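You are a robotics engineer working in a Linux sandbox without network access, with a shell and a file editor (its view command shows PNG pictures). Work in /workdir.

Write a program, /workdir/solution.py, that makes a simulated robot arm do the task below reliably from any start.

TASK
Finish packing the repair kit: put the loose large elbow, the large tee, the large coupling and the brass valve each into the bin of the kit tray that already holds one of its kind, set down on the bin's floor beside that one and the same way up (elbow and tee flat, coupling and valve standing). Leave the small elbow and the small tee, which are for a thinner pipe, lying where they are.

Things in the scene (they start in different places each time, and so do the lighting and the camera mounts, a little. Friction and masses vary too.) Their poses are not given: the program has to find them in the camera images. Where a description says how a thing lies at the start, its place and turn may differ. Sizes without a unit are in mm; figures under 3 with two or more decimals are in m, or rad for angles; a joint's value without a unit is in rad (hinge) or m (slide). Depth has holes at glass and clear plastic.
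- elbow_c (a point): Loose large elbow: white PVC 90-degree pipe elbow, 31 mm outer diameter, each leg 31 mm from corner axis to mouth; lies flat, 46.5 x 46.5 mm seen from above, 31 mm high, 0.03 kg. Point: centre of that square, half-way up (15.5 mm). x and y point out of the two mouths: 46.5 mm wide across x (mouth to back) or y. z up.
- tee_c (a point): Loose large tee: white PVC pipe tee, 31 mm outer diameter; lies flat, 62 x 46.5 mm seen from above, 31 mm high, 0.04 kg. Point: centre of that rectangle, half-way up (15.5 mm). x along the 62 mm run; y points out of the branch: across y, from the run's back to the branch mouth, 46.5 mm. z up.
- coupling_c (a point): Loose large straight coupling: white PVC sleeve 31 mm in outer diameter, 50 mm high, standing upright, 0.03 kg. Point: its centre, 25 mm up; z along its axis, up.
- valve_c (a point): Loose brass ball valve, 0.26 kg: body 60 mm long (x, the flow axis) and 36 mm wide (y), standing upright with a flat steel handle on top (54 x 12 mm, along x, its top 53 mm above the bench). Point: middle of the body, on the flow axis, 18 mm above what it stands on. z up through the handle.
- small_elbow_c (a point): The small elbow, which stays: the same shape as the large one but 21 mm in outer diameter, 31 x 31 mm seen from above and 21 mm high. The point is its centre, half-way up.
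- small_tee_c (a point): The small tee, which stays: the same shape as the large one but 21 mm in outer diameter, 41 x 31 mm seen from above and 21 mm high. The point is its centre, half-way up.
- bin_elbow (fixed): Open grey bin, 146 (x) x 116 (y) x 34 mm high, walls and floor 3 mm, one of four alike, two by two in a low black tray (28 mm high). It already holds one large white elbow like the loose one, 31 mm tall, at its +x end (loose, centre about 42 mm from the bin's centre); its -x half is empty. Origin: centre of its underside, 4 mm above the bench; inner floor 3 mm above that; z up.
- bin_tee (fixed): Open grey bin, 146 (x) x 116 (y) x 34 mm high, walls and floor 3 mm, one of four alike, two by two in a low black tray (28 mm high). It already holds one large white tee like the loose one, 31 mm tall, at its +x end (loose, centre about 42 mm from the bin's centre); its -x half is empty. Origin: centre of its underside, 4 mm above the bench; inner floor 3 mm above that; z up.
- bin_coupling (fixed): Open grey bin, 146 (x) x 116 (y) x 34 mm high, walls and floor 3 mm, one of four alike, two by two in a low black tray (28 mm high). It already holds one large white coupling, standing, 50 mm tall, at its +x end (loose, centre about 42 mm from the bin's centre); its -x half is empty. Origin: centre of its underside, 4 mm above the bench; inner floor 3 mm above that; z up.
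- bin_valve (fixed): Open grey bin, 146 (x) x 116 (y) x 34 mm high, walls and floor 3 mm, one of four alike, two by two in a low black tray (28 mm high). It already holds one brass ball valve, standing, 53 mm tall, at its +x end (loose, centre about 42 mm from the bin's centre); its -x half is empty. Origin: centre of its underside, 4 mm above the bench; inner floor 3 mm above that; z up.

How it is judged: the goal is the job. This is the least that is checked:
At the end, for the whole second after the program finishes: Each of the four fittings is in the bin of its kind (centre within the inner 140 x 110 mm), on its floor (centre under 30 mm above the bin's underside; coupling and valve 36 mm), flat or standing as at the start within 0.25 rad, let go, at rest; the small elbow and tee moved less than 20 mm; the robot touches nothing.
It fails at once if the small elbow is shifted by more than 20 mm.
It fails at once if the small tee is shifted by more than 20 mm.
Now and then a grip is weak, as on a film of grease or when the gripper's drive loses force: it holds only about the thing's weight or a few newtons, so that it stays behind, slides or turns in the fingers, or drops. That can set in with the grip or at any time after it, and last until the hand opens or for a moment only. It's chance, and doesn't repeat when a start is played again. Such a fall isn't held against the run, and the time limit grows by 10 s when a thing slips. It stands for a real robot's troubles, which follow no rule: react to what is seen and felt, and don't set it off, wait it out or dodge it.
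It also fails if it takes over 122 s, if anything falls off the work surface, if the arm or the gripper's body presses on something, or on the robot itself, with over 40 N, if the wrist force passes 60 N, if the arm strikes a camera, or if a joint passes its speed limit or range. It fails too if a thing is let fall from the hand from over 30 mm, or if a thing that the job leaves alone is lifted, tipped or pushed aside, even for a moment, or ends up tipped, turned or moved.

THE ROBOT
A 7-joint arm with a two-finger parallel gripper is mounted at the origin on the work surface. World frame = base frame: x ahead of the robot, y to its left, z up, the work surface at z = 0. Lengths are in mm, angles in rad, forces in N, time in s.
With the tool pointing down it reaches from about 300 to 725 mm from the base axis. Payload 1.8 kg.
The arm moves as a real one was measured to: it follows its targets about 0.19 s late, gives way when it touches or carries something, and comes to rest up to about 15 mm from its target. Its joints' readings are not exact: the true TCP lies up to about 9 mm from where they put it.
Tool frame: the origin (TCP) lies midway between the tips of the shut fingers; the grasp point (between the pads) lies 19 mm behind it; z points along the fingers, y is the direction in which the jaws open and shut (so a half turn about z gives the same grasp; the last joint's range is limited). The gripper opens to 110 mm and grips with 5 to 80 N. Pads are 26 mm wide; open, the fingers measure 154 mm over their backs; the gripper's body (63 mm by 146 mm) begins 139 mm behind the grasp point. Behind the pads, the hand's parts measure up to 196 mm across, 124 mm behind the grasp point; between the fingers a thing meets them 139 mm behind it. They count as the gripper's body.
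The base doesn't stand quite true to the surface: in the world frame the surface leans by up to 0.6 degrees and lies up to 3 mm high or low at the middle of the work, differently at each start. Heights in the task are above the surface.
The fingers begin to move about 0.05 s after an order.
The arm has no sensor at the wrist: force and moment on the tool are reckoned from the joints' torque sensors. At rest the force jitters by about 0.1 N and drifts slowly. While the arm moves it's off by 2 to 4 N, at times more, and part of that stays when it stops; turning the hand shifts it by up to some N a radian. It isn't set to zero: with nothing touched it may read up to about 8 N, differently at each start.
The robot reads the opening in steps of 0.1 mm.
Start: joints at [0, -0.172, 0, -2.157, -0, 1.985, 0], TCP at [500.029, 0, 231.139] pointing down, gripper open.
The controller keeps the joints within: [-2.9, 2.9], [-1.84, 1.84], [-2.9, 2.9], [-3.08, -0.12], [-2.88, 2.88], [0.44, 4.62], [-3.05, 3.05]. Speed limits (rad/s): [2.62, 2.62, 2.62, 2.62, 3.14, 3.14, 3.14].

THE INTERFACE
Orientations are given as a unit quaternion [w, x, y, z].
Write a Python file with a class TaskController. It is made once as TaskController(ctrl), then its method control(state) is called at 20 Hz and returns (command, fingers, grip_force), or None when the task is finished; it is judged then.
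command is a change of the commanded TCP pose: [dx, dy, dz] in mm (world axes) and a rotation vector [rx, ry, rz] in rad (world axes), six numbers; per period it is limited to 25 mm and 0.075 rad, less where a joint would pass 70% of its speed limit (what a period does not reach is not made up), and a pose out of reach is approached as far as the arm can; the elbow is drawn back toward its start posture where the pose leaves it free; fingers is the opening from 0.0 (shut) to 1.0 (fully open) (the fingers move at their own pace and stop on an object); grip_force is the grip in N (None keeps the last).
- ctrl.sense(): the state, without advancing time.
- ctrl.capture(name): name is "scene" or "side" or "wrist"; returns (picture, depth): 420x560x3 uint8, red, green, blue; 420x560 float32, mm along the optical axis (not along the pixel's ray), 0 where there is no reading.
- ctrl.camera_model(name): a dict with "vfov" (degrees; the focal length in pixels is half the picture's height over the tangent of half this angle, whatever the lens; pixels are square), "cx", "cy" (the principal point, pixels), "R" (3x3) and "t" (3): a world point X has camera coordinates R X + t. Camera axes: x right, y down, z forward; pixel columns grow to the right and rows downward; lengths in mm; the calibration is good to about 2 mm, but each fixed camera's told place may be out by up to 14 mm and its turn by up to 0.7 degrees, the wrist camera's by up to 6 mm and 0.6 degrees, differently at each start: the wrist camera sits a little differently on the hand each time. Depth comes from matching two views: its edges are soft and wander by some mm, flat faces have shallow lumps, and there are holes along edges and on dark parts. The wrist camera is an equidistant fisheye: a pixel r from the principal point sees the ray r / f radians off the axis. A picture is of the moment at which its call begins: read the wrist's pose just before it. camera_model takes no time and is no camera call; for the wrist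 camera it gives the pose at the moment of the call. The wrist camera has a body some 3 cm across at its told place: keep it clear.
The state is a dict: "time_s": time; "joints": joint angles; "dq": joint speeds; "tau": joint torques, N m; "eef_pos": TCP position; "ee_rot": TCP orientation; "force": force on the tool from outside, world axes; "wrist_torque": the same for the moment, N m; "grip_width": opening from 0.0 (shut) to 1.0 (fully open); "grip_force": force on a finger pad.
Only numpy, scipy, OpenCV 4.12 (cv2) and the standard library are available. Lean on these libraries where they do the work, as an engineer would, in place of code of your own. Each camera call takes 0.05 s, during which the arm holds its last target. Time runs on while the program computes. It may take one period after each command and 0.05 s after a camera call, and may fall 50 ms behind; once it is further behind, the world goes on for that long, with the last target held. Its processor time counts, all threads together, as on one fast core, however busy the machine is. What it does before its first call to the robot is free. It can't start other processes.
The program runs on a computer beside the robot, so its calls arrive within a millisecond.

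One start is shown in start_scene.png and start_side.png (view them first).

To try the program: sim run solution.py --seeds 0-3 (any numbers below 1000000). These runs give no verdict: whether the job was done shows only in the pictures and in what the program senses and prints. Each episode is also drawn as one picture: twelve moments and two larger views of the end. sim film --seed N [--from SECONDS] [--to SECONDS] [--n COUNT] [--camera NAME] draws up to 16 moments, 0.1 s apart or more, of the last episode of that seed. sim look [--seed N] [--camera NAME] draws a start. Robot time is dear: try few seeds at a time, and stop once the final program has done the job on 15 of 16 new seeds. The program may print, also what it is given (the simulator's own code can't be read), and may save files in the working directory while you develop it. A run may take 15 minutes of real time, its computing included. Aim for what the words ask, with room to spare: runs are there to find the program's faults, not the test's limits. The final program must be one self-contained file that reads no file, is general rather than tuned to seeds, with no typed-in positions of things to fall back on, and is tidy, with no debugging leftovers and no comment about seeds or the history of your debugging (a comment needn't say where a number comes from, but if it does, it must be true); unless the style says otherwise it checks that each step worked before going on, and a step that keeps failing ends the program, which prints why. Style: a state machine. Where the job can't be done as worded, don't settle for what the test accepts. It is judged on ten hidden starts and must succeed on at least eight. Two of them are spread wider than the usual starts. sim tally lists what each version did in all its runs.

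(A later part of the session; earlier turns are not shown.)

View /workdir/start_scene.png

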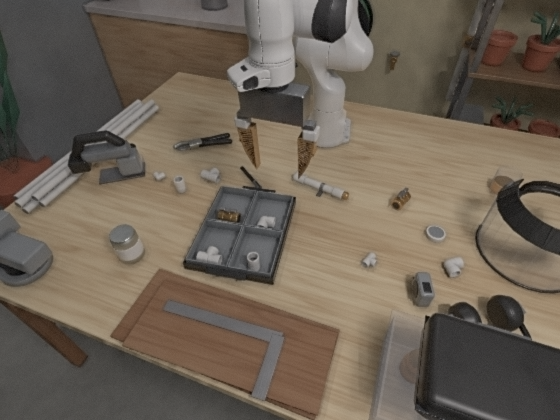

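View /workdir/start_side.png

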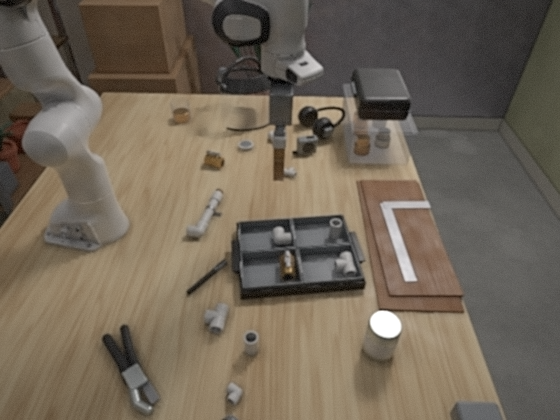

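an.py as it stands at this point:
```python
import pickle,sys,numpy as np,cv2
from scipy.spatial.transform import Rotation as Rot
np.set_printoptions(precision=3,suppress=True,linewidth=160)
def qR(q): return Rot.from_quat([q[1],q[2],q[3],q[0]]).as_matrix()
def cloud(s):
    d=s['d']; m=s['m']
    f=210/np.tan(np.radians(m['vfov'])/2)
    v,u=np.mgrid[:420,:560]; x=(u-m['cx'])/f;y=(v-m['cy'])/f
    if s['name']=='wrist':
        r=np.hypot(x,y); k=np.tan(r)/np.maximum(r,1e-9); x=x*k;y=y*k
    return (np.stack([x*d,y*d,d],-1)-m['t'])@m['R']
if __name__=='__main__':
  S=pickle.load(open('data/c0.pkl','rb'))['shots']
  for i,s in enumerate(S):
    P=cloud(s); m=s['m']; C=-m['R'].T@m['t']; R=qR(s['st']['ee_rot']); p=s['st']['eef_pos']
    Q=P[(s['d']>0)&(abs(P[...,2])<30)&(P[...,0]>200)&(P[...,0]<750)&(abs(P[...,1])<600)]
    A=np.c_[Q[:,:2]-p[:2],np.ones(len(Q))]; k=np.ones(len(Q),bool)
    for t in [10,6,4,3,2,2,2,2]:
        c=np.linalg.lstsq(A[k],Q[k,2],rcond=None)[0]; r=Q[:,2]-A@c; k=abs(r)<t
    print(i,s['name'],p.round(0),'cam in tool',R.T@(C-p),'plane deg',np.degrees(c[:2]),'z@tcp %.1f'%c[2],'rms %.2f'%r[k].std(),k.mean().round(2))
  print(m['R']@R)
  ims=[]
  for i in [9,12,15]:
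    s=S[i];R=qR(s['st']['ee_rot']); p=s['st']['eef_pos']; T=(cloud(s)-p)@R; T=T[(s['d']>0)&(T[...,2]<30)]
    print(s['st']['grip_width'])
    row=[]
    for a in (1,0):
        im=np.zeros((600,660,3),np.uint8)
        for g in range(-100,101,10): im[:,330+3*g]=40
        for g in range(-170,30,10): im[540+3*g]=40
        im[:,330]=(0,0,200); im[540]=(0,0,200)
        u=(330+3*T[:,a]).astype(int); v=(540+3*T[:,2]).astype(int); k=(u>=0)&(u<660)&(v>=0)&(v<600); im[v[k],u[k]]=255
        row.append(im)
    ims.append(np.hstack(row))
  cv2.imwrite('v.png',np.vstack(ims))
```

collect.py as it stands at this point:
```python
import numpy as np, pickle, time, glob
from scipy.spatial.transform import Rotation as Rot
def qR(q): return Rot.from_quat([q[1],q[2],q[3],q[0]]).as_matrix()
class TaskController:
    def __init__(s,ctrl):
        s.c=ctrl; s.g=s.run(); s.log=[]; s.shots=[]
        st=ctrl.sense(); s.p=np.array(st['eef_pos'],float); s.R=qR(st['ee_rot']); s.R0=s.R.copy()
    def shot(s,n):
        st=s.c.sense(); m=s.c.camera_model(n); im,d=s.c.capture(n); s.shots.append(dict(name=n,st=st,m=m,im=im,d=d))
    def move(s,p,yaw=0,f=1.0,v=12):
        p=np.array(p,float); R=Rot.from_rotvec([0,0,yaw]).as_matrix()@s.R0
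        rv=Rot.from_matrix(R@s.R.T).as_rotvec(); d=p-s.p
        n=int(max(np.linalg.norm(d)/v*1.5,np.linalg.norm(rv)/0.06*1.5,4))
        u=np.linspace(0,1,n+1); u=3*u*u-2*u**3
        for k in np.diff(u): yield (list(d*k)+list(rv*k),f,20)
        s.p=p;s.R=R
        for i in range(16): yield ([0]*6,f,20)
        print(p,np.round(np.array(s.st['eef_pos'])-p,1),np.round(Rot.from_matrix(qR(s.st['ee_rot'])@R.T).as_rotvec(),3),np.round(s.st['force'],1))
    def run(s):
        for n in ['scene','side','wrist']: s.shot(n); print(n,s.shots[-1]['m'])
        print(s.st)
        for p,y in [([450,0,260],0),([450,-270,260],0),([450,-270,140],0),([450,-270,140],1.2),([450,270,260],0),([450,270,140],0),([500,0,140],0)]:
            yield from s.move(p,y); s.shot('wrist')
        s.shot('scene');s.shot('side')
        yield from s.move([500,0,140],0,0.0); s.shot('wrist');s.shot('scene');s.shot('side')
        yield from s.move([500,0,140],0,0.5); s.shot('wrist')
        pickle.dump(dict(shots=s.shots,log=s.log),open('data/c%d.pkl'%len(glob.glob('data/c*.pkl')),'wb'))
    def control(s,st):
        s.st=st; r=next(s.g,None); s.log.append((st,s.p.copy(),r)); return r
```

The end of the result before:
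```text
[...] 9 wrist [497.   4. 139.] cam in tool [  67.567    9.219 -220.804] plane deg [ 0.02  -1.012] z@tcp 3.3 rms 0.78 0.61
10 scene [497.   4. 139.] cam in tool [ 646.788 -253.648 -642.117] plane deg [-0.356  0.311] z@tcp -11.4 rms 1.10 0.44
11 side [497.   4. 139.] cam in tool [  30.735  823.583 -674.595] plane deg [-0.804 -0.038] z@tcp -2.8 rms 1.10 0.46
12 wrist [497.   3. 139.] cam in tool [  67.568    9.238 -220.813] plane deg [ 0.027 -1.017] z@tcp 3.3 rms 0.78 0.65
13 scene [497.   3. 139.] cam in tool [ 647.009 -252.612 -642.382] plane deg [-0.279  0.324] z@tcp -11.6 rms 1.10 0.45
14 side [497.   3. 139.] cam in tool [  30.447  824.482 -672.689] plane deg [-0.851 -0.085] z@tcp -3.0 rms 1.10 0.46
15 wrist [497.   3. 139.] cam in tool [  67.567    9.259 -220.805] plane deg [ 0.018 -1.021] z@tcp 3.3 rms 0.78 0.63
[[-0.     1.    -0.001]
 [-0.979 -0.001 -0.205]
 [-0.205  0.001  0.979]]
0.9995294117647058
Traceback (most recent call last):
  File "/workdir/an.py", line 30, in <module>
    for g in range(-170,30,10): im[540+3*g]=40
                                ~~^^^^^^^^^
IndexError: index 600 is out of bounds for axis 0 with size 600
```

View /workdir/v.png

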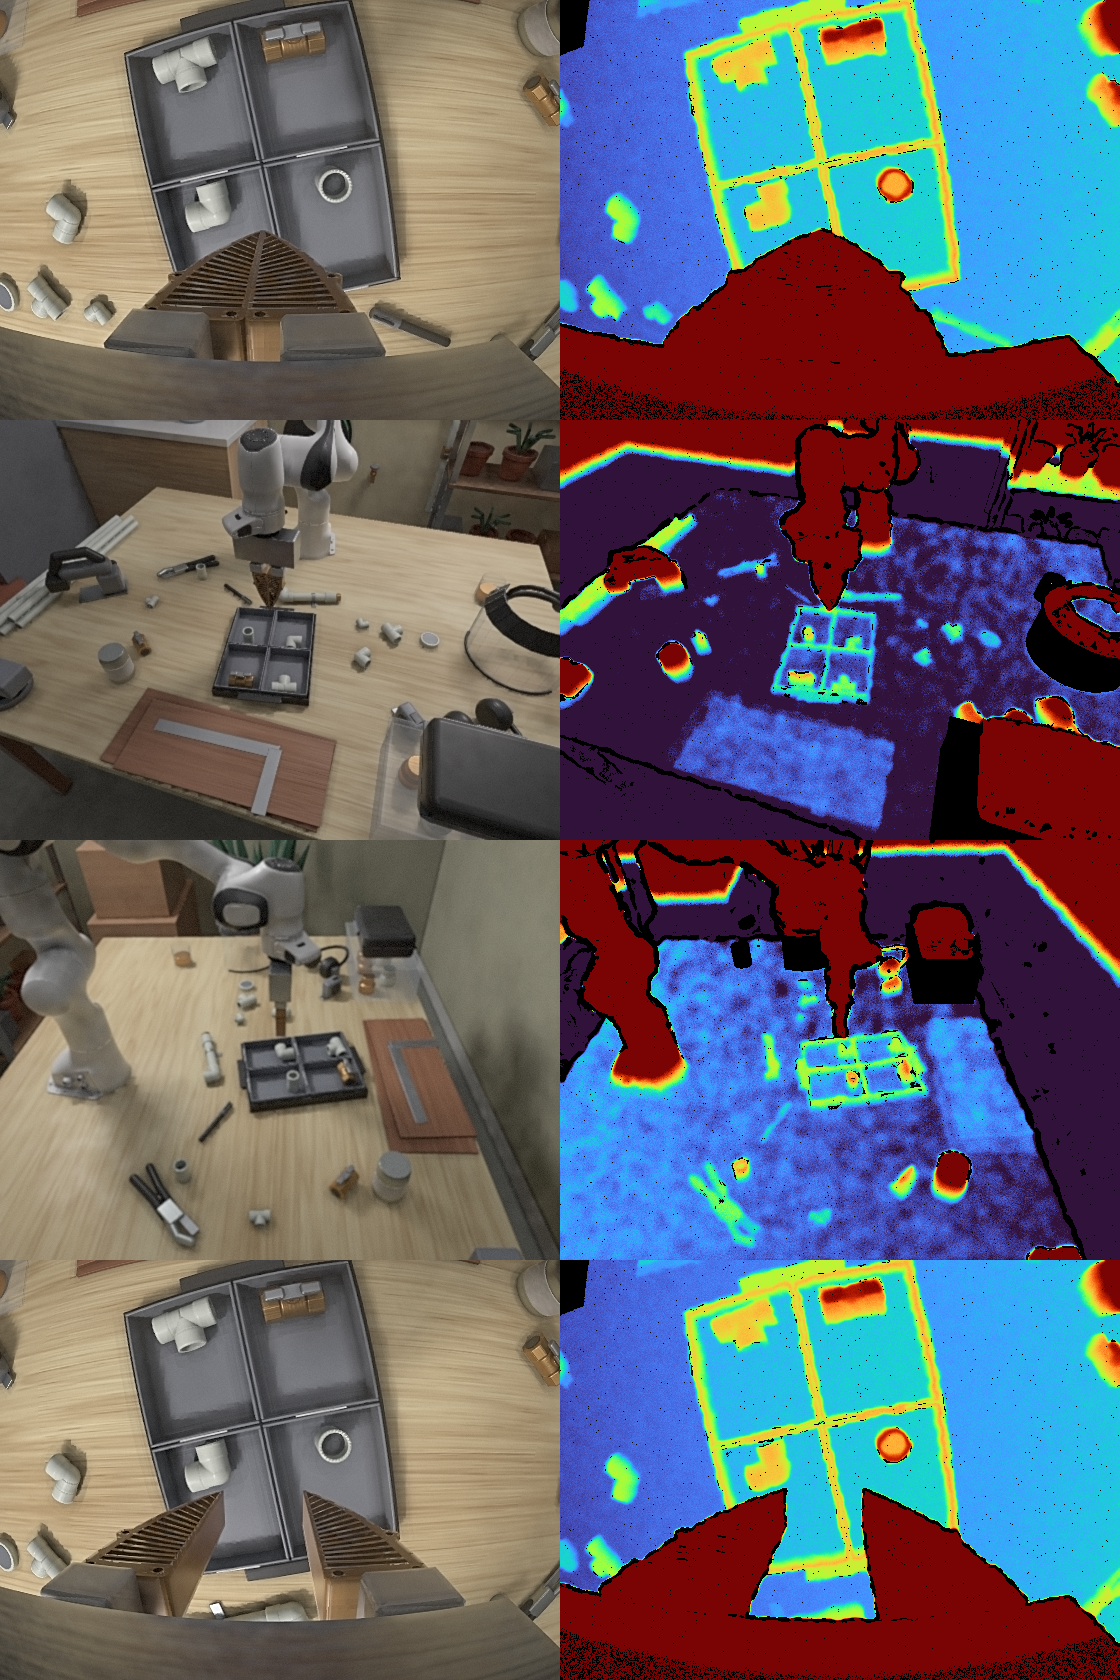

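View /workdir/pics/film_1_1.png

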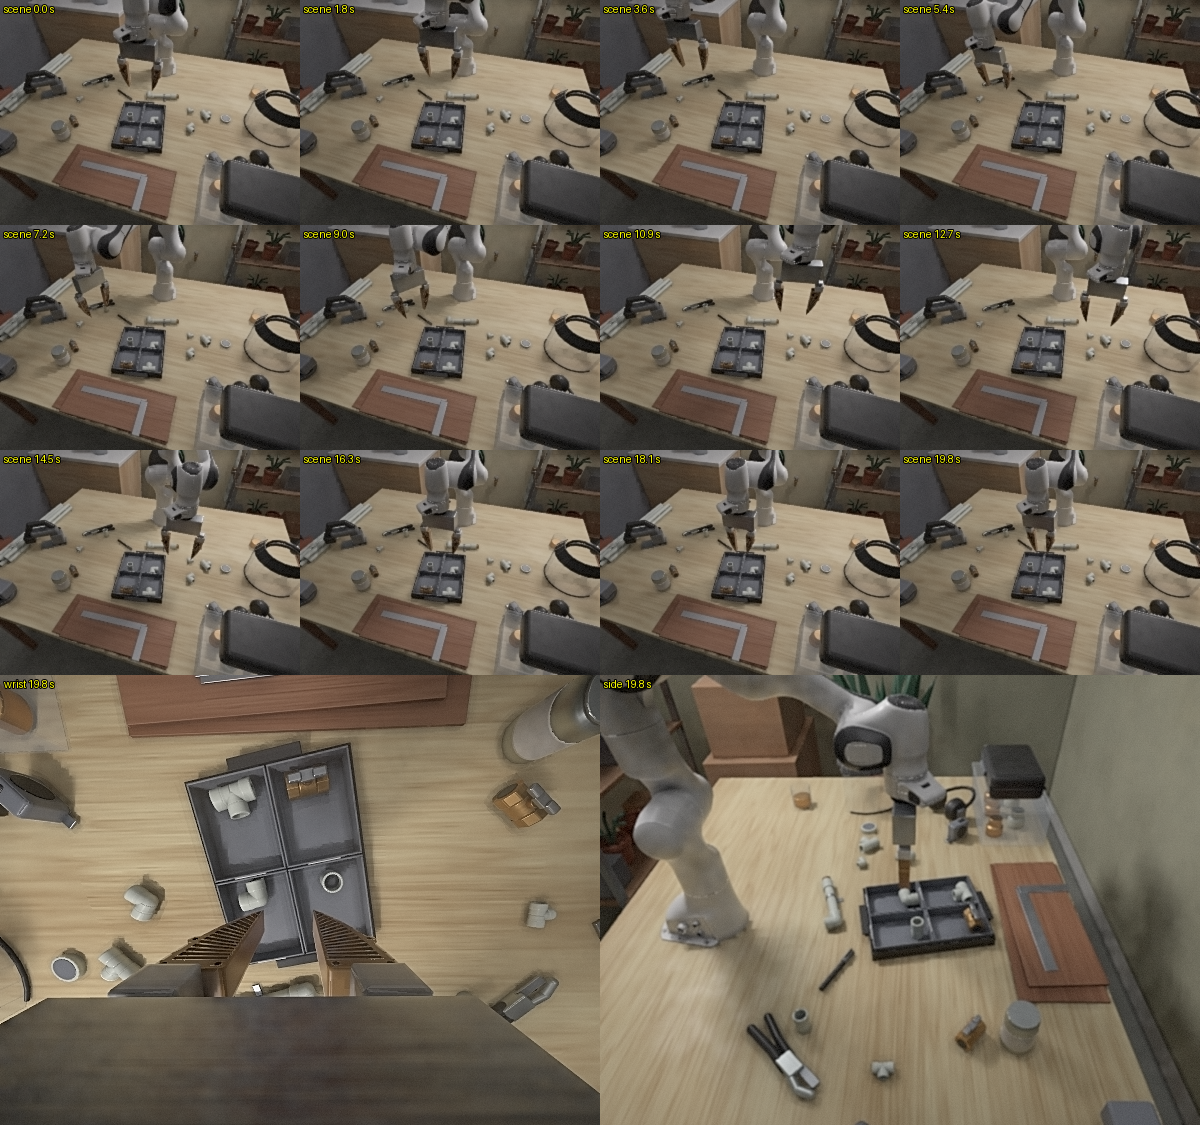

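```bash
cd /workdir; sed -i 's/range(-170,30,10)/range(-170,20,10)/' an.py; python3 an.py | tail -3
python3 - <<'E'
import pickle,numpy as np
np.set_printoptions(precision=2,suppress=True,linewidth=160)
L=pickle.load(open('data/c0.pkl','rb'))['log']
cmd=L[0][0]['eef_pos'].copy()
for i,(st,p,r) in enumerate(L):
    if 70<i<112 or i>335 and i<385: print(i,round(st['time_s'],2),cmd,st['eef_pos']-cmd,st['force'],round(st['grip_width']*110,1),round(st['grip_force'],1))
    if r: cmd+=r[0][:3]
E
```

View /workdir/v.png

```text
0.9995294117647058
0.003764705882352941
0.4997647058823529
71 3.75 [ 450. -270.  260.] [-0.52  0.07 -1.  ] [ 0.48 -1.11 -1.98] 109.9 0.0
72 3.8 [ 450. -270.  260.] [-0.64 -0.11 -0.96] [ 0.25 -0.67 -2.26] 109.9 0.0
73 3.9 [ 450.   -270.    258.47] [-0.79 -0.4   0.68] [-0.08 -0.72 -1.81] 109.9 0.0
74 3.95 [ 450.   -270.    254.17] [-0.84 -0.5   5.  ] [ 0.26 -0.78 -1.61] 109.9 0.0
75 4.0 [ 450.   -270.    247.52] [-0.91 -0.61 11.59] [-0.02 -0.65 -1.56] 109.9 0.0
76 4.05 [ 450.   -270.    238.95] [-1.05 -0.7  19.69] [-0.31 -0.63 -1.3 ] 109.9 0.0
77 4.1 [ 450.   -270.    228.89] [-1.37 -0.74 28.49] [ 0.24 -0.6  -1.36] 109.9 0.0
78 4.15 [ 450.   -270.    217.76] [-1.63 -0.87 36.89] [ 0.09 -1.39  0.61] 109.9 0.0
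79 4.2 [ 450.   -270.    205.99] [-1.24 -1.37 43.88] [ 0.04 -3.34  1.09] 109.9 0.0
80 4.25 [ 450.   -270.    194.01] [-0.41 -1.97 48.79] [-0.41 -2.44  1.49] 109.9 0.0
81 4.3 [ 450.   -270.    182.24] [ 0.42 -2.53 51.29] [-0.16 -2.18  1.41] 109.9 0.0
82 4.35 [ 450.   -270.    171.11] [ 1.03 -2.91 51.31] [-1.34 -1.6  -0.43] 109.9 0.0
83 4.4 [ 450.   -270.    161.05] [ 1.33 -3.09 48.98] [ 0.69 -3.19  0.13] 109.9 0.0
84 4.45 [ 450.   -270.    152.48] [ 1.3  -3.08 44.55] [ 0.59 -4.   -0.7 ] 109.9 0.0
85 4.5 [ 450.   -270.    145.83] [ 0.96 -2.93 38.22] [ 1.52 -3.74 -0.28] 109.9 0.0
86 4.55 [ 450.   -270.    141.53] [ 0.4  -2.66 30.25] [ 0.76 -1.14 -1.2 ] 109.9 0.0
87 4.6 [ 450. -270.  140.] [-0.32 -2.31 20.75] [-0.17 -3.05 -0.57] 109.9 0.0
88 4.65 [ 450. -270.  140.] [-1.15 -1.96 11.47] [ 0.05 -3.17 -1.62] 109.9 0.0
89 4.7 [ 450. -270.  140.] [-1.98 -1.62  4.4 ] [-0.13 -2.45 -2.4 ] 109.9 0.0
90 4.75 [ 450. -270.  140.] [-2.68 -1.35 -0.25] [ 0.79 -1.92 -1.48] 109.9 0.0
91 4.8 [ 450. -270.  140.] [-3.04 -1.22 -2.62] [ 1.23 -1.69 -0.95] 109.9 0.0
92 4.85 [ 450. -270.  140.] [-3.07 -1.26 -3.18] [ 1.37 -2.29  0.08] 109.9 0.0
93 4.9 [ 450. -270.  140.] [-2.85 -1.38 -3.02] [ 0.79 -2.2   1.01] 109.9 0.0
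94 4.95 [ 450. -270.  140.] [-2.59 -1.57 -2.88] [ 0.85 -2.75  0.28] 109.9 0.0
95 5.0 [ 450. -270.  140.] [-2.42 -1.69 -2.82] [ 0.53 -3.01  0.19] 109.9 0.0
96 5.05 [ 450. -270.  140.] [-2.39 -1.74 -2.82] [ 0.63 -2.65  0.41] 109.9 0.0
97 5.1 [ 450. -270.  140.] [-2.39 -1.78 -2.81] [ 0.67 -2.47  0.16] 109.9 0.0
98 5.15 [ 450. -270.  140.] [-2.35 -1.77 -2.8 ] [ 0.71 -2.56  0.5 ] 109.9 0.0
99 5.2 [ 450. -270.  140.] [-2.36 -1.78 -2.8 ] [ 0.73 -2.5   0.39] 109.9 0.0
100 5.25 [ 450. -270.  140.] [-2.34 -1.76 -2.8 ] [ 0.57 -2.5   0.43] 109.9 0.0
101 5.3 [ 450. -270.  140.] [-2.34 -1.76 -2.79] [ 0.68 -2.52  0.46] 109.9 0.0
102 5.35 [ 450. -270.  140.] [-2.33 -1.75 -2.79] [ 0.69 -2.48  0.43] 109.9 0.0
103 5.4 [ 450. -270.  140.] [-2.31 -1.72 -2.79] [ 0.68 -2.57  0.64] 109.9 0.0
104 5.5 [ 450. -270.  140.] [-2.31 -1.72 -2.8 ] [ 0.65 -2.64  0.56] 109.9 0.0
105 5.55 [ 450. -270.  140.] [-2.31 -1.71 -2.8 ] [ 0.58 -2.54  0.57] 109.9 0.0
106 5.6 [ 450. -270.  140.] [-2.31 -1.71 -2.8 ] [-0.03 -2.4   0.53] 109.9 0.0
107 5.65 [ 450. -270.  140.] [-2.29 -1.68 -2.81] [-0.21 -2.55  0.05] 109.9 0.0
108 5.7 [ 450. -270.  140.] [-2.28 -1.65 -2.81] [-0.11 -2.75  0.58] 109.9 0.0
109 5.75 [ 450. -270.  140.] [-2.27 -1.64 -2.8 ] [ 0.41 -2.86  0.73] 109.9 0.0
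110 5.8 [ 450. -270.  140.] [-2.26 -1.61 -2.81] [ 0.46 -3.44  0.  ] 109.9 0.0
111 5.85 [ 450. -270.  140.] [-2.25 -1.6  -2.8 ] [-0.03 -3.3  -0.35] 109.9 0.0
336 17.55 [500.   0. 140.] [-2.54  2.86 -0.56] [-1.45 -2.61 -1.48] 0.4 0.0
337 17.6 [500.   0. 140.] [-2.55  2.84 -0.56] [-1.25 -2.6  -1.39] 9.5 0.0
338 17.65 [500.   0. 140.] [-2.54  2.82 -0.55] [-1.46 -2.62 -1.47] 26.3 0.0
339 17.7 [500.   0. 140.] [-2.54  2.8  -0.54] [-1.37 -2.42 -1.59] 43.7 0.0
340 17.75 [500.   0. 140.] [-2.54  2.8  -0.55] [-1.22 -2.5  -1.47] 51.0 0.0
341 17.8 [500.   0. 140.] [-2.53  2.78 -0.54] [-1.59 -2.28 -1.44] 53.6 0.0
342 17.85 [500.   0. 140.] [-2.53  2.78 -0.54] [-1.24 -2.22 -1.34] 54.6 0.0
343 17.9 [500.   0. 140.] [-2.54  2.76 -0.55] [-1.31 -2.23 -1.51] 54.9 0.0
344 17.95 [500.   0. 140.] [-2.54  2.75 -0.54] [-1.44 -2.18 -1.34] 55.0 0.0
345 18.0 [500.   0. 140.] [-2.54  2.71 -0.55] [-1.43 -2.19 -1.23] 55.0 0.0
346 18.05 [500.   0. 140.] [-2.53  2.7  -0.54] [-1.49 -2.23 -1.42] 55.0 0.0
347 18.1 [500.   0. 140.] [-2.53  2.66 -0.53] [-1.32 -2.26 -1.37] 55.0 0.0
348 18.15 [500.   0. 140.] [-2.53  2.65 -0.53] [-1.38 -2.38 -1.36] 55.0 0.0
349 18.2 [500.   0. 140.] [-2.53  2.64 -0.53] [-1.31 -2.46 -1.2 ] 55.0 0.0
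350 18.25 [500.   0. 140.] [-2.52  2.6  -0.53] [-1.23 -2.58 -1.17] 55.0 0.0
351 18.3 [500.   0. 140.] [-2.52  2.59 -0.52] [-1.28 -2.54 -1.21] 55.0 0.0
352 18.35 [500.   0. 140.] [-2.54  2.56 -0.53] [-1.26 -2.59 -1.13] 55.0 0.0
353 18.4 [500.   0. 140.] [-2.53  2.54 -0.52] [-1.29 -2.57 -1.18] 55.0 0.0
354 18.45 [500.   0. 140.] [-2.54  2.53 -0.52] [-1.68 -2.51 -1.07] 55.0 0.0
```

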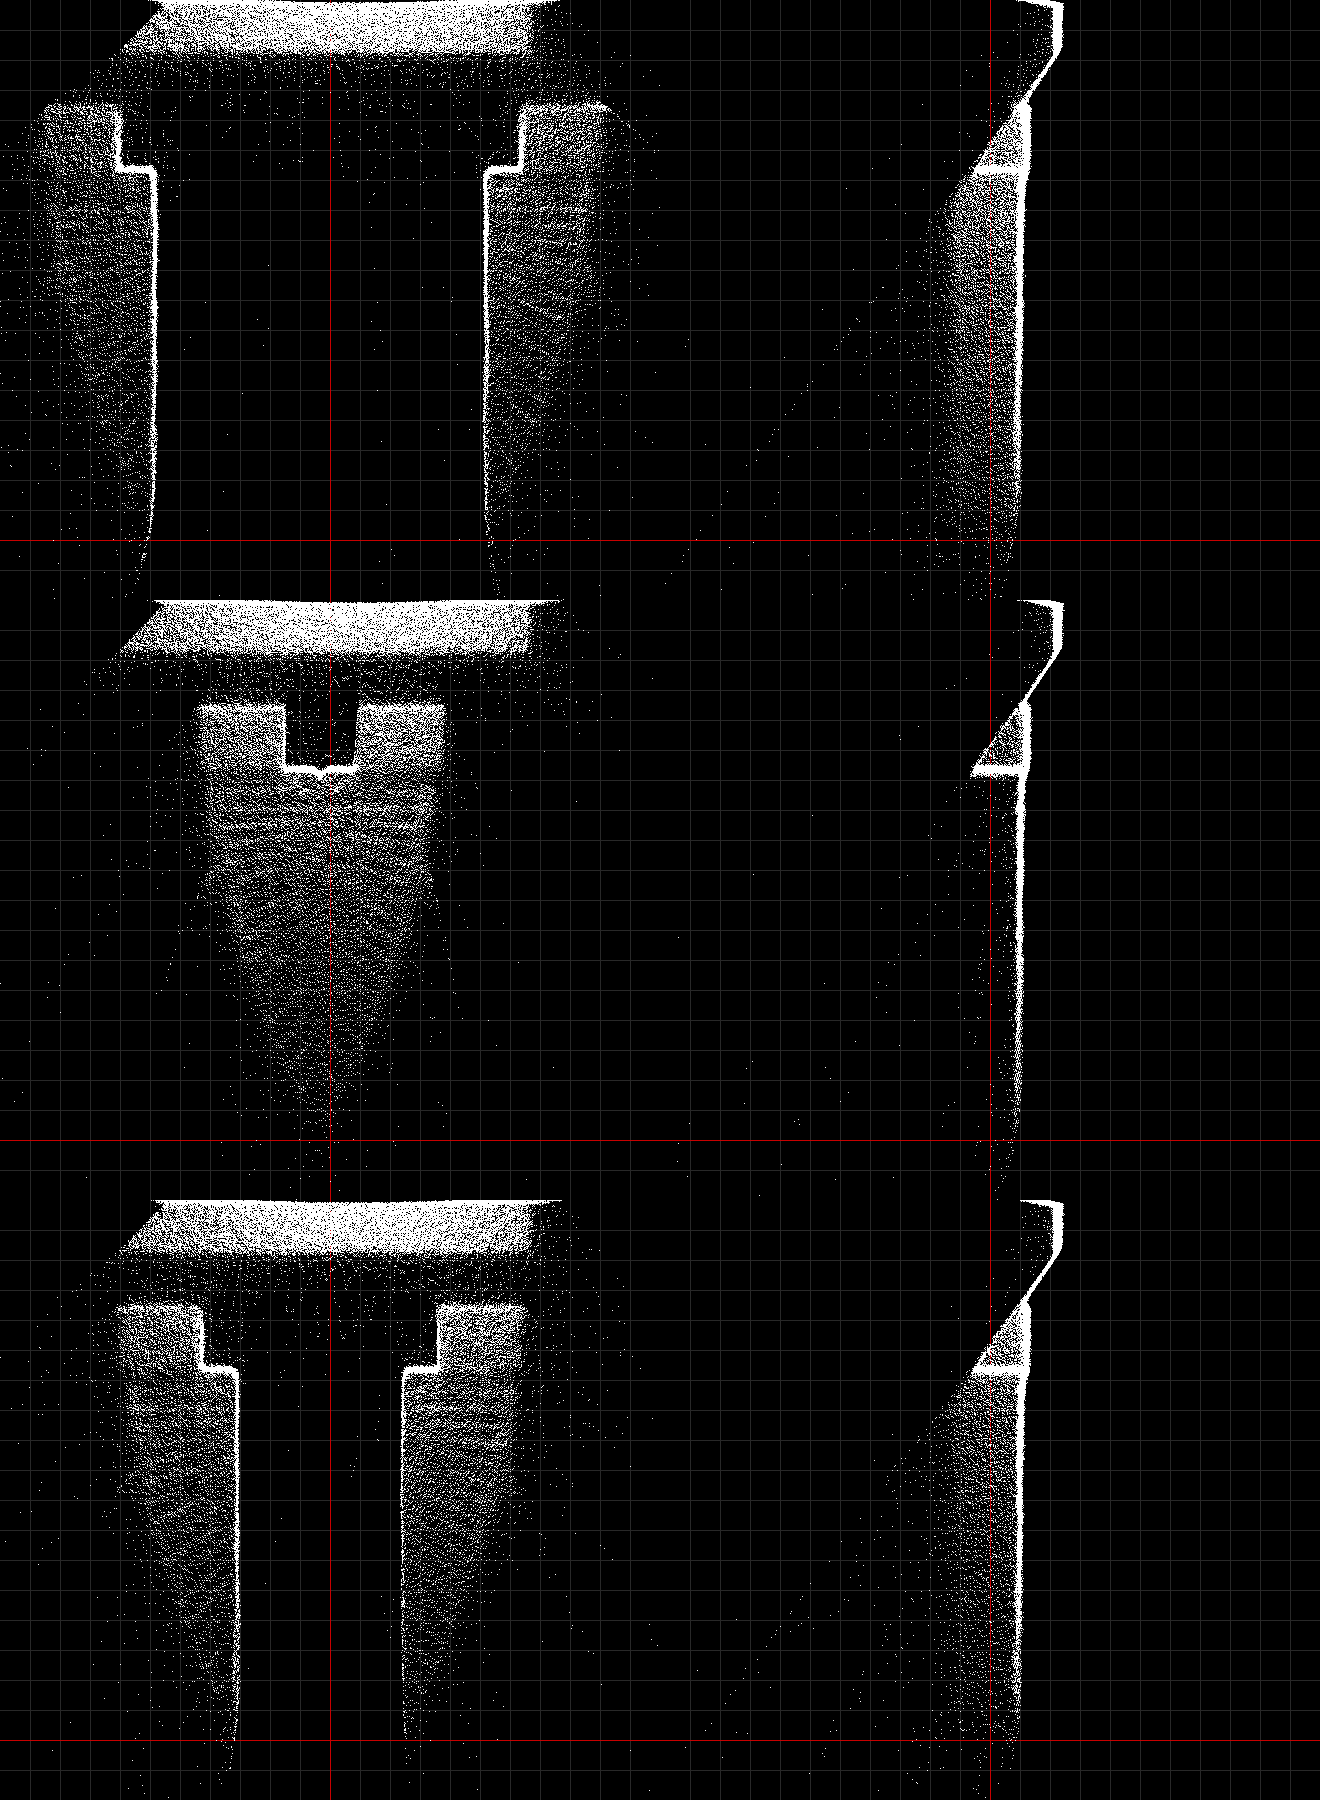

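```bash
cd /workdir; python3 - <<'E'
import pickle,numpy as np
from scipy.optimize import least_squares
L=pickle.load(open('data/c0.pkl','rb'))['log']
cmd=L[0][0]['eef_pos'].copy(); C=[];M=[]
for st,p,r in L:
    C.append(cmd.copy());M.append(st['eef_pos'])
    if r: cmd+=r[0][:3]
C=np.array(C);M=np.array(M)
n=9
dC=np.diff(C,axis=0); dM=np.diff(M,axis=0)
A=np.concatenate([np.stack([dC[n-k:len(dC)-k,a] for k in range(n)],1) for a in range(3)]); b=np.concatenate([dM[n:,a] for a in range(3)])
c=np.linalg.lstsq(A,b,rcond=None)[0];print(c.round(2),c.sum(),(A@c-b).std())
for w in ([0,.05,.2,.3,.25,.15,.05,0,0],[0,.1,.2,.25,.25,.15,.05,0,0],[0,0.05,.3,.35,.2,.1,0,0,0],[0,0.1,.3,.3,.2,.1,0,0,0]):
    print(w,(A@np.array(w)-b).std())
E
cat > collect2.py <<'E'
exec(open('/workdir/collect.py').read().replace('class TaskController','class Base'))
class TaskController(Base):
    def run(s):
        for n in ['scene','side','wrist']: s.shot(n)
        for p,y in [([400,-260,280],-0.3),([400,260,280],0.3),([420,0,280],0)]:
            yield from s.move(p,y,v=18); s.shot('wrist')
        pickle.dump(dict(shots=s.shots,log=s.log),open('data/c%d.pkl'%len(glob.glob('data/c*.pkl')),'wb'))
E
python3 - <<'E'
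a=open('/workdir/collect.py').read().replace('class TaskController','class Base'); b=open('/workdir/collect2.py').read().split('\n',1)[1]
open('/workdir/collect2.py','w').write(a+b)
open('/workdir/collect3.py','w').write(a+'''
class TaskController(Base):
    def run(s):
        s.shot('wrist')
        yield from s.move([480,-250,120]); s.shot('wrist')
        yield from s.move([480,-250,60]); s.shot('wrist')
        yield from s.move([480,-250,20],f=0); s.shot('wrist')
        f0=s.st['force'][2]
        for i in range(80):
            yield ([0,0,-0.5,0,0,0],0,20)
            print(i,np.round(s.st['eef_pos'],2),np.round(s.st['force'],1))
            if s.st['force'][2]-f0>12: break
        s.shot('wrist')
        s.p[2]-=0.5*i
        yield from s.move([480,-250,60],f=0)
        pickle.dump(dict(shots=s.shots,log=s.log),open('data/touch.pkl','wb'))
''')
E
sim run collect3.py --seeds 1;  sim run collect2.py --seeds 2-7 | grep -v '^    \['; ls data
```

```text
[-0.07  0.02 -0.03  0.75 -0.42  0.88 -0.54  0.74 -0.31] 1.0121280353597537 0.36040485495494096
[0, 0.05, 0.2, 0.3, 0.25, 0.15, 0.05, 0, 0] 0.5121685023134337
[0, 0.1, 0.2, 0.25, 0.25, 0.15, 0.05, 0, 0] 0.5357701639980312
[0, 0.05, 0.3, 0.35, 0.2, 0.1, 0, 0, 0] 0.6279237597778372
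[0, 0.1, 0.3, 0.3, 0.2, 0.1, 0, 0, 0] 0.6545549249525306
seed 1: ran (11.1 s)
  peaks (forces smoothed over 0.04 s; joint_speed as a share of its limit): {'wrist_N': 11.31, 'joint_speed': 0.16}
  printed:
    [ 480. -250.  120.] [-5.1  1.5  0.9] [-0.007  0.014 -0.005] [-0.7 -2.4 -1.7]
    [ 480. -250.   60.] [-3.1 -0.6 -3.6] [-0.007  0.021 -0.006] [ 0.6 -1.7 -1.5]
    [ 480. -250.   20.] [-3.1 -0.1 -1.4] [-0.006  0.02  -0.005] [-0.4 -2.9 -1.2]
    0 [ 476.97 -250.     18.6 ] [-0.5 -3.2 -1.1]
    1 [ 476.98 -249.96   18.57] [-0.7 -3.4 -1.1]
    2 [ 477.01 -249.96   18.57] [-0.6 -3.1 -1. ]
    3 [ 477.11 -249.9    18.59] [-0.5 -2.9 -1.1]
    4 [ 477.19 -249.92   18.6 ] [-0.5 -2.9 -0.6]
    5 [ 477.3  -249.86   18.6 ] [-0.4 -2.7 -0.6]
    6 [ 477.42 -249.85   18.63] [-0.6 -2.6 -0.6]
    7 [ 477.51 -249.83   18.62] [-0.5 -2.6 -0.6]
    8 [ 477.61 -249.81   18.64] [-0.5 -2.6 -0.5]
    9 [ 477.71 -249.8    18.65] [-0.4 -2.7 -0.2]
    10 [ 477.82 -249.79   18.66] [-0.8 -3.  -0.3]
    11 [ 477.9  -249.78   18.65] [-0.7 -2.9 -0.3]
    12 [ 478.03 -249.79   18.61] [-0.6 -2.7 -0.2]
    13 [ 478.14 -249.78   18.44] [-1.2 -2.6 -0.2]
    14 [ 478.22 -249.79   18.16] [-1.3 -2.7 -0.4]
    15 [ 478.31 -249.77   17.79] [-1.1 -2.8  0.1]
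    16 [ 478.35 -249.77   17.32] [-0.8 -2.9  0.4]
    17 [ 478.39 -249.76   16.8 ] [-0.7 -3.3  0.3]
    18 [ 478.44 -249.74   16.25] [-0.9 -3.4  0.1]
    19 [ 478.48 -249.73   15.68] [-1.  -2.8  0.1]
    20 [ 478.49 -249.7    15.1 ] [-1.3 -2.4  0. ]
    21 [ 478.52 -249.69   14.54] [-2.  -3.   0.2]
    22 [ 478.55 -249.65   13.97] [-0.9 -2.8  0.3]
    23 [ 478.59 -249.65   13.45] [-0.8 -2.5  0.1]
    24 [ 478.63 -249.63   12.94] [-1.1 -2.5 -0.1]
    25 [ 478.66 -249.63   12.44] [-1.6 -2.4 -0. ]
    26 [ 478.7  -249.6    11.94] [-1.5 -2.3  0.1]
    27 [ 478.74 -249.59   11.45] [-1.8 -2.1 -0.4]
    28 [ 478.77 -249.59   10.97] [-2.  -2.5 -0.5]
    29 [ 478.83 -249.58   10.49] [-2.2 -2.4  0. ]
    30 [ 478.88 -249.56   10.02] [-1.6 -2.1 -0.1]
    31 [ 478.9  -249.55    9.52] [-0.7 -2.6 -0.3]
    32 [ 478.94 -249.55    9.03] [-0.2 -2.  -0.4]
    33 [ 478.97 -249.54    8.53] [ 0.1 -2.1 -0.4]
    34 [ 479.02 -249.51    8.03] [ 0.3 -1.7 -0. ]
    35 [ 479.04 -249.53    7.54] [-0.2 -2.1  0.2]
    36 [ 479.07 -249.49    7.03] [-0.  -2.2 -0.1]
    37 [ 479.1  -249.51    6.53] [ 0.5 -2.1 -0. ]
    38 [ 479.14 -249.48    6.04] [ 0.3 -1.6 -0.1]
    39 [ 479.15 -249.47    5.52] [ 0.5 -1.8 -0.3]
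    40 [ 479.19 -249.47    5.03] [ 0.9 -1.6  0.1]
    41 [ 479.25 -249.46    4.55] [ 1.6 -1.8  0.4]
    42 [ 479.25 -249.45    4.03] [ 1.7 -2.4 -0.3]
    43 [ 479.29 -249.44    3.56] [ 0.7 -2.6  1.6]
    44 [ 479.34 -249.45    3.45] [-0.1 -2.3  3.1]
    45 [ 479.31 -249.46    3.44] [-0.  -2.5  2.9]
    46 [ 479.31 -249.45    3.43] [-0.4 -2.4  2.9]
    47 [ 479.32 -249.44    3.43] [-0.4 -2.4  2.9]
    48 [ 479.33 -249.46    3.45] [-0.5 -2.6  3.1]
    49 [ 479.33 -249.45    3.42] [-0.2 -2.5  3.2]
    50 [ 479.34 -249.46    3.44] [-0.6 -2.5  3.2]
    51 [ 479.35 -249.45    3.43] [-0.8 -2.3  3.3]
    52 [ 479.36 -249.46    3.4 ] [-0.9 -2.4  3.6]
    53 [ 479.35 -249.48    3.36] [-0.9 -2.2  4.1]
    54 [ 479.36 -249.47    3.35] [-0.9 -2.4  4.3]
    55 [ 479.35 -249.47    3.3 ] [-0.9 -2.3  4.7]
    56 [ 479.34 -249.46    3.27] [-1.  -2.4  5.3]
    57 [ 479.36 -249.47    3.26] [-1.1 -2.2  5.8]
    58 [ 479.35 -249.46    3.22] [-1.2 -2.1  6. ]
    59 [ 479.36 -249.45    3.2 ] [-1.2 -2.2  6.2]
    60 [ 479.37 -249.47    3.18] [-1.3 -2.3  6.6]
    61 [ 479.37 -249.46    3.16] [-1.2 -2.2  7.2]
    62 [ 479.37 -249.45    3.12] [-1.4 -2.1  7.5]
    63 [ 479.38 -249.47    3.11] [-1.5 -2.2  8. ]
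    64 [ 479.37 -249.47    3.07] [-1.6 -1.9  8.4]
    65 [ 479.38 -249.46    3.05] [-1.5 -1.9  8.6]
    66 [ 479.4  -249.46    3.04] [-1.8 -1.9  8.9]
    67 [ 479.39 -249.47    3.01] [-1.9 -2.   9.5]
    68 [ 479.4  -249.46    2.99] [-2.  -2.   9.7]
    69 [ 479.39 -249.45    2.96] [-2.  -1.9 10.1]
    70 [ 479.4  -249.46    2.94] [-2.2 -1.7 10.3]
    71 [ 479.4  -249.46    2.91] [-2.2 -1.8 10.9]
    [ 480. -250.   60.] [ 8.6 -2.1  0.1] [-0.008 -0.016 -0.007] [ 0.3 -1.9 -0.4]
seed 1 drawn, picture: /workdir/pics/film_2_1.png
1 run
seed 2: ran (8.35 s)
  peaks (forces smoothed over 0.04 s; joint_speed as a share of its limit): {'wrist_N': 2.1, 'joint_speed': 0.2}
  printed:
seed 3: ran (8.35 s)
  peaks (forces smoothed over 0.04 s; joint_speed as a share of its limit): {'wrist_N': 2.09, 'joint_speed': 0.2}
  printed:
seed 4: ran (8.35 s)
  peaks (forces smoothed over 0.04 s; joint_speed as a share of its limit): {'wrist_N': 2.08, 'joint_speed': 0.2}
  printed:
seed 5: ran (8.35 s)
  peaks (forces smoothed over 0.04 s; joint_speed as a share of its limit): {'wrist_N': 2.09, 'joint_speed': 0.2}
  printed:
seed 6: ran (8.35 s)
  peaks (forces smoothed over 0.04 s; joint_speed as a share of its limit): {'wrist_N': 2.08, 'joint_speed': 0.2}
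  printed:
seed 7: ran (8.35 s)
  peaks (forces smoothed over 0.04 s; joint_speed as a share of its limit): {'wrist_N': 2.1, 'joint_speed': 0.2}
  printed:
seed 2 drawn, picture: /workdir/pics/film_8_2.png
seed 3 drawn, picture: /workdir/pics/film_8_3.png
seed 4 drawn, picture: /workdir/pics/film_8_4.png
seed 5 drawn, picture: /workdir/pics/film_8_5.png
seed 6 drawn, picture: /workdir/pics/film_8_6.png
seed 7 drawn, picture: /workdir/pics/film_8_7.png
6 run
c0.pkl
c1.pkl
c2.pkl
c3.pkl
c4.pkl
c5.pkl
c6.pkl
touch.pkl
```

```bash
cd /workdir; cat > an2.py <<'E'
from an import *
rows=[]
for i in range(1,7):
    S=pickle.load(open(f'data/c{i}.pkl','rb'))['shots']
    rows.append(np.hstack([S[k]['im'][:370,:,::-1] for k in (4,5,3)]))
cv2.imwrite('v1.png',np.vstack(rows[:3]));cv2.imwrite('v2.png',np.vstack(rows[3:]))
for fn in ['touch']+['c%d'%i for i in range(7)]:
    S=[s for s in pickle.load(open(f'data/{fn}.pkl','rb'))['shots'] if s['name']=='wrist']
    for s in S[:5 if fn=='touch' else 2]:
        P=cloud(s);R=qR(s['st']['ee_rot']); p=s['st']['eef_pos']; T=((P-p)@R)[s['d']>0]
        out=[]
        if s['st']['grip_width']>.9:
          for z0,z1 in ((-110,-80),(-60,-30)):
            for sg in (-1,1):
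                k=(T[:,2]>z0)&(T[:,2]<z1)&(abs(T[:,1]-sg*55)<9)&(abs(T[:,0])<5); y=np.median(T[k,1])
                k=(T[:,2]>z0)&(T[:,2]<z1)&(abs(T[:,1]-y-sg*8)<4)&(abs(T[:,0]-13)<10); x=np.median(T[k,0])
                out+=[y-sg*55,x]
          for sg in (-1,1):
            y=out[0 if sg<0 else 2]+sg*55
            k=(abs(T[:,2]+123)<12)&(abs(T[:,1]-y-sg*6)<3)&(abs(T[:,0]-out[1]+7)<4); out.append(np.median(T[k,2]))
        Q=P[(s['d']>0)&(abs(P[...,2])<30)&(P[...,0]>200)&(P[...,0]<750)&(abs(P[...,1])<600)]
        A=np.c_[Q[:,:2]-p[:2],np.ones(len(Q))]; k=np.ones(len(Q),bool)
        for t in [10,6,4,3,2,2,2,2]:
            c=np.linalg.lstsq(A[k],Q[k,2],rcond=None)[0]; r=Q[:,2]-A@c; k=abs(r)<t
        print(fn,np.round(out,1),'z %.1f'%c[2], np.degrees(c[:2]), R.T@(-s['m']['R'].T@s['m']['t']-p), round(s['m']['vfov'],1))
E
python3 an2.py
```

View /workdir/v1.png

View /workdir/v2.png

```text
touch [  -3.2    9.8   -3.1   10.2   -3.8    9.2   -3.4    9.3 -123.7 -123.6] z 3.2 [ 0.023 -1.191] [  67.572    9.242 -220.819] 64.7
touch [  -3.3    9.7   -3.    10.2   -3.3    9.3   -3.3    9.3 -123.7 -123.5] z 3.9 [-0.521 -1.19 ] [  67.572    9.221 -220.809] 64.7
touch [  -3.3    9.8   -3.    10.2   -3.7    9.1   -3.3    9.2 -123.7 -123.6] z 3.9 [-0.463 -1.073] [  67.572    9.232 -220.814] 64.7
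touch [] z 3.9 [-0.416 -0.984] [  67.574    9.23  -220.813] 64.7
touch [] z 3.7 [-0.412 -0.949] [  67.574    9.235 -220.824] 64.7
c0 [  -3.2   10.1   -2.9   10.2   -3.4    9.    -3.4    9.2 -123.7 -123.5] z 3.2 [ 0.017 -1.194] [  67.57     9.238 -220.803] 64.7
c0 [  -3.4   10.    -3.    10.2   -3.7    9.2   -3.4    9.1 -123.7 -123.5] z 3.3 [ 0.006 -1.24 ] [  67.568    9.25  -220.825] 64.7
c1 [   1.2   14.1    0.2   15.     1.1   12.8    0.6   14.  -119.  -119. ] z 4.1 [ 0.134 -1.287] [  67.567    9.235 -220.811] 64.7
c1 [   1.1   14.1    0.4   15.1    0.9   12.7    0.5   14.2 -119.  -119.1] z 5.4 [-0.577 -1.443] [  67.572    9.242 -220.807] 64.7
c2 [   1.8   17.4    2.1   17.2    2.1   16.2    2.5   15.8 -120.4 -120.7] z -1.2 [ 0.642 -0.824] [  67.578    9.232 -220.82 ] 64.7
c2 [   2.1   17.5    2.    16.8    1.7   16.3    2.7   16.1 -120.4 -120.7] z -3.4 [-0.119 -1.028] [  67.572    9.236 -220.801] 64.7
c3 [   0.7   12.8    1.    13.1    0.4   11.4    1.    11.7 -125.5 -125.1] z 2.7 [ 1.043 -0.856] [  67.575    9.239 -220.817] 64.7
c3 [   0.7   12.9    1.    13.     0.2   11.6    1.1   11.6 -125.5 -125.3] z 1.0 [ 0.379 -1.017] [  67.57     9.235 -220.802] 64.7
c4 [   1.3    8.6    1.5    8.2    1.7    7.5    1.7    6.6 -121.6 -122.2] z 1.9 [ 0.747 -1.149] [  67.573    9.214 -220.808] 64.7
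c4 [   1.4    8.8    1.3    8.2    1.8    7.7    1.6    6.5 -121.6 -122.1] z -0.2 [-0.073 -1.323] [  67.573    9.236 -220.806] 64.7
c5 [  -1.1   12.4   -1.1   12.9   -1.    11.    -0.7   11.7 -124.  -124.8] z 5.8 [ 0.563 -0.953] [  67.576    9.236 -220.818] 64.7
c5 [  -1.    12.2   -1.1   12.9   -0.9   10.6   -0.9   11.7 -124.1 -124.7] z 3.3 [-0.21 -1.05] [  67.573    9.246 -220.819] 64.7
c6 [   2.4   12.1    2.4   12.4    2.7   10.7    2.9   11.4 -127.5 -127.2] z 10.5 [ 0.046 -1.012] [  67.572    9.24  -220.805] 64.7
c6 [   2.4   12.     2.4   12.3    2.4   10.7    2.8   11.6 -127.5 -127.3] z 10.6 [-0.641 -1.159] [  67.573    9.242 -220.821] 64.7
```

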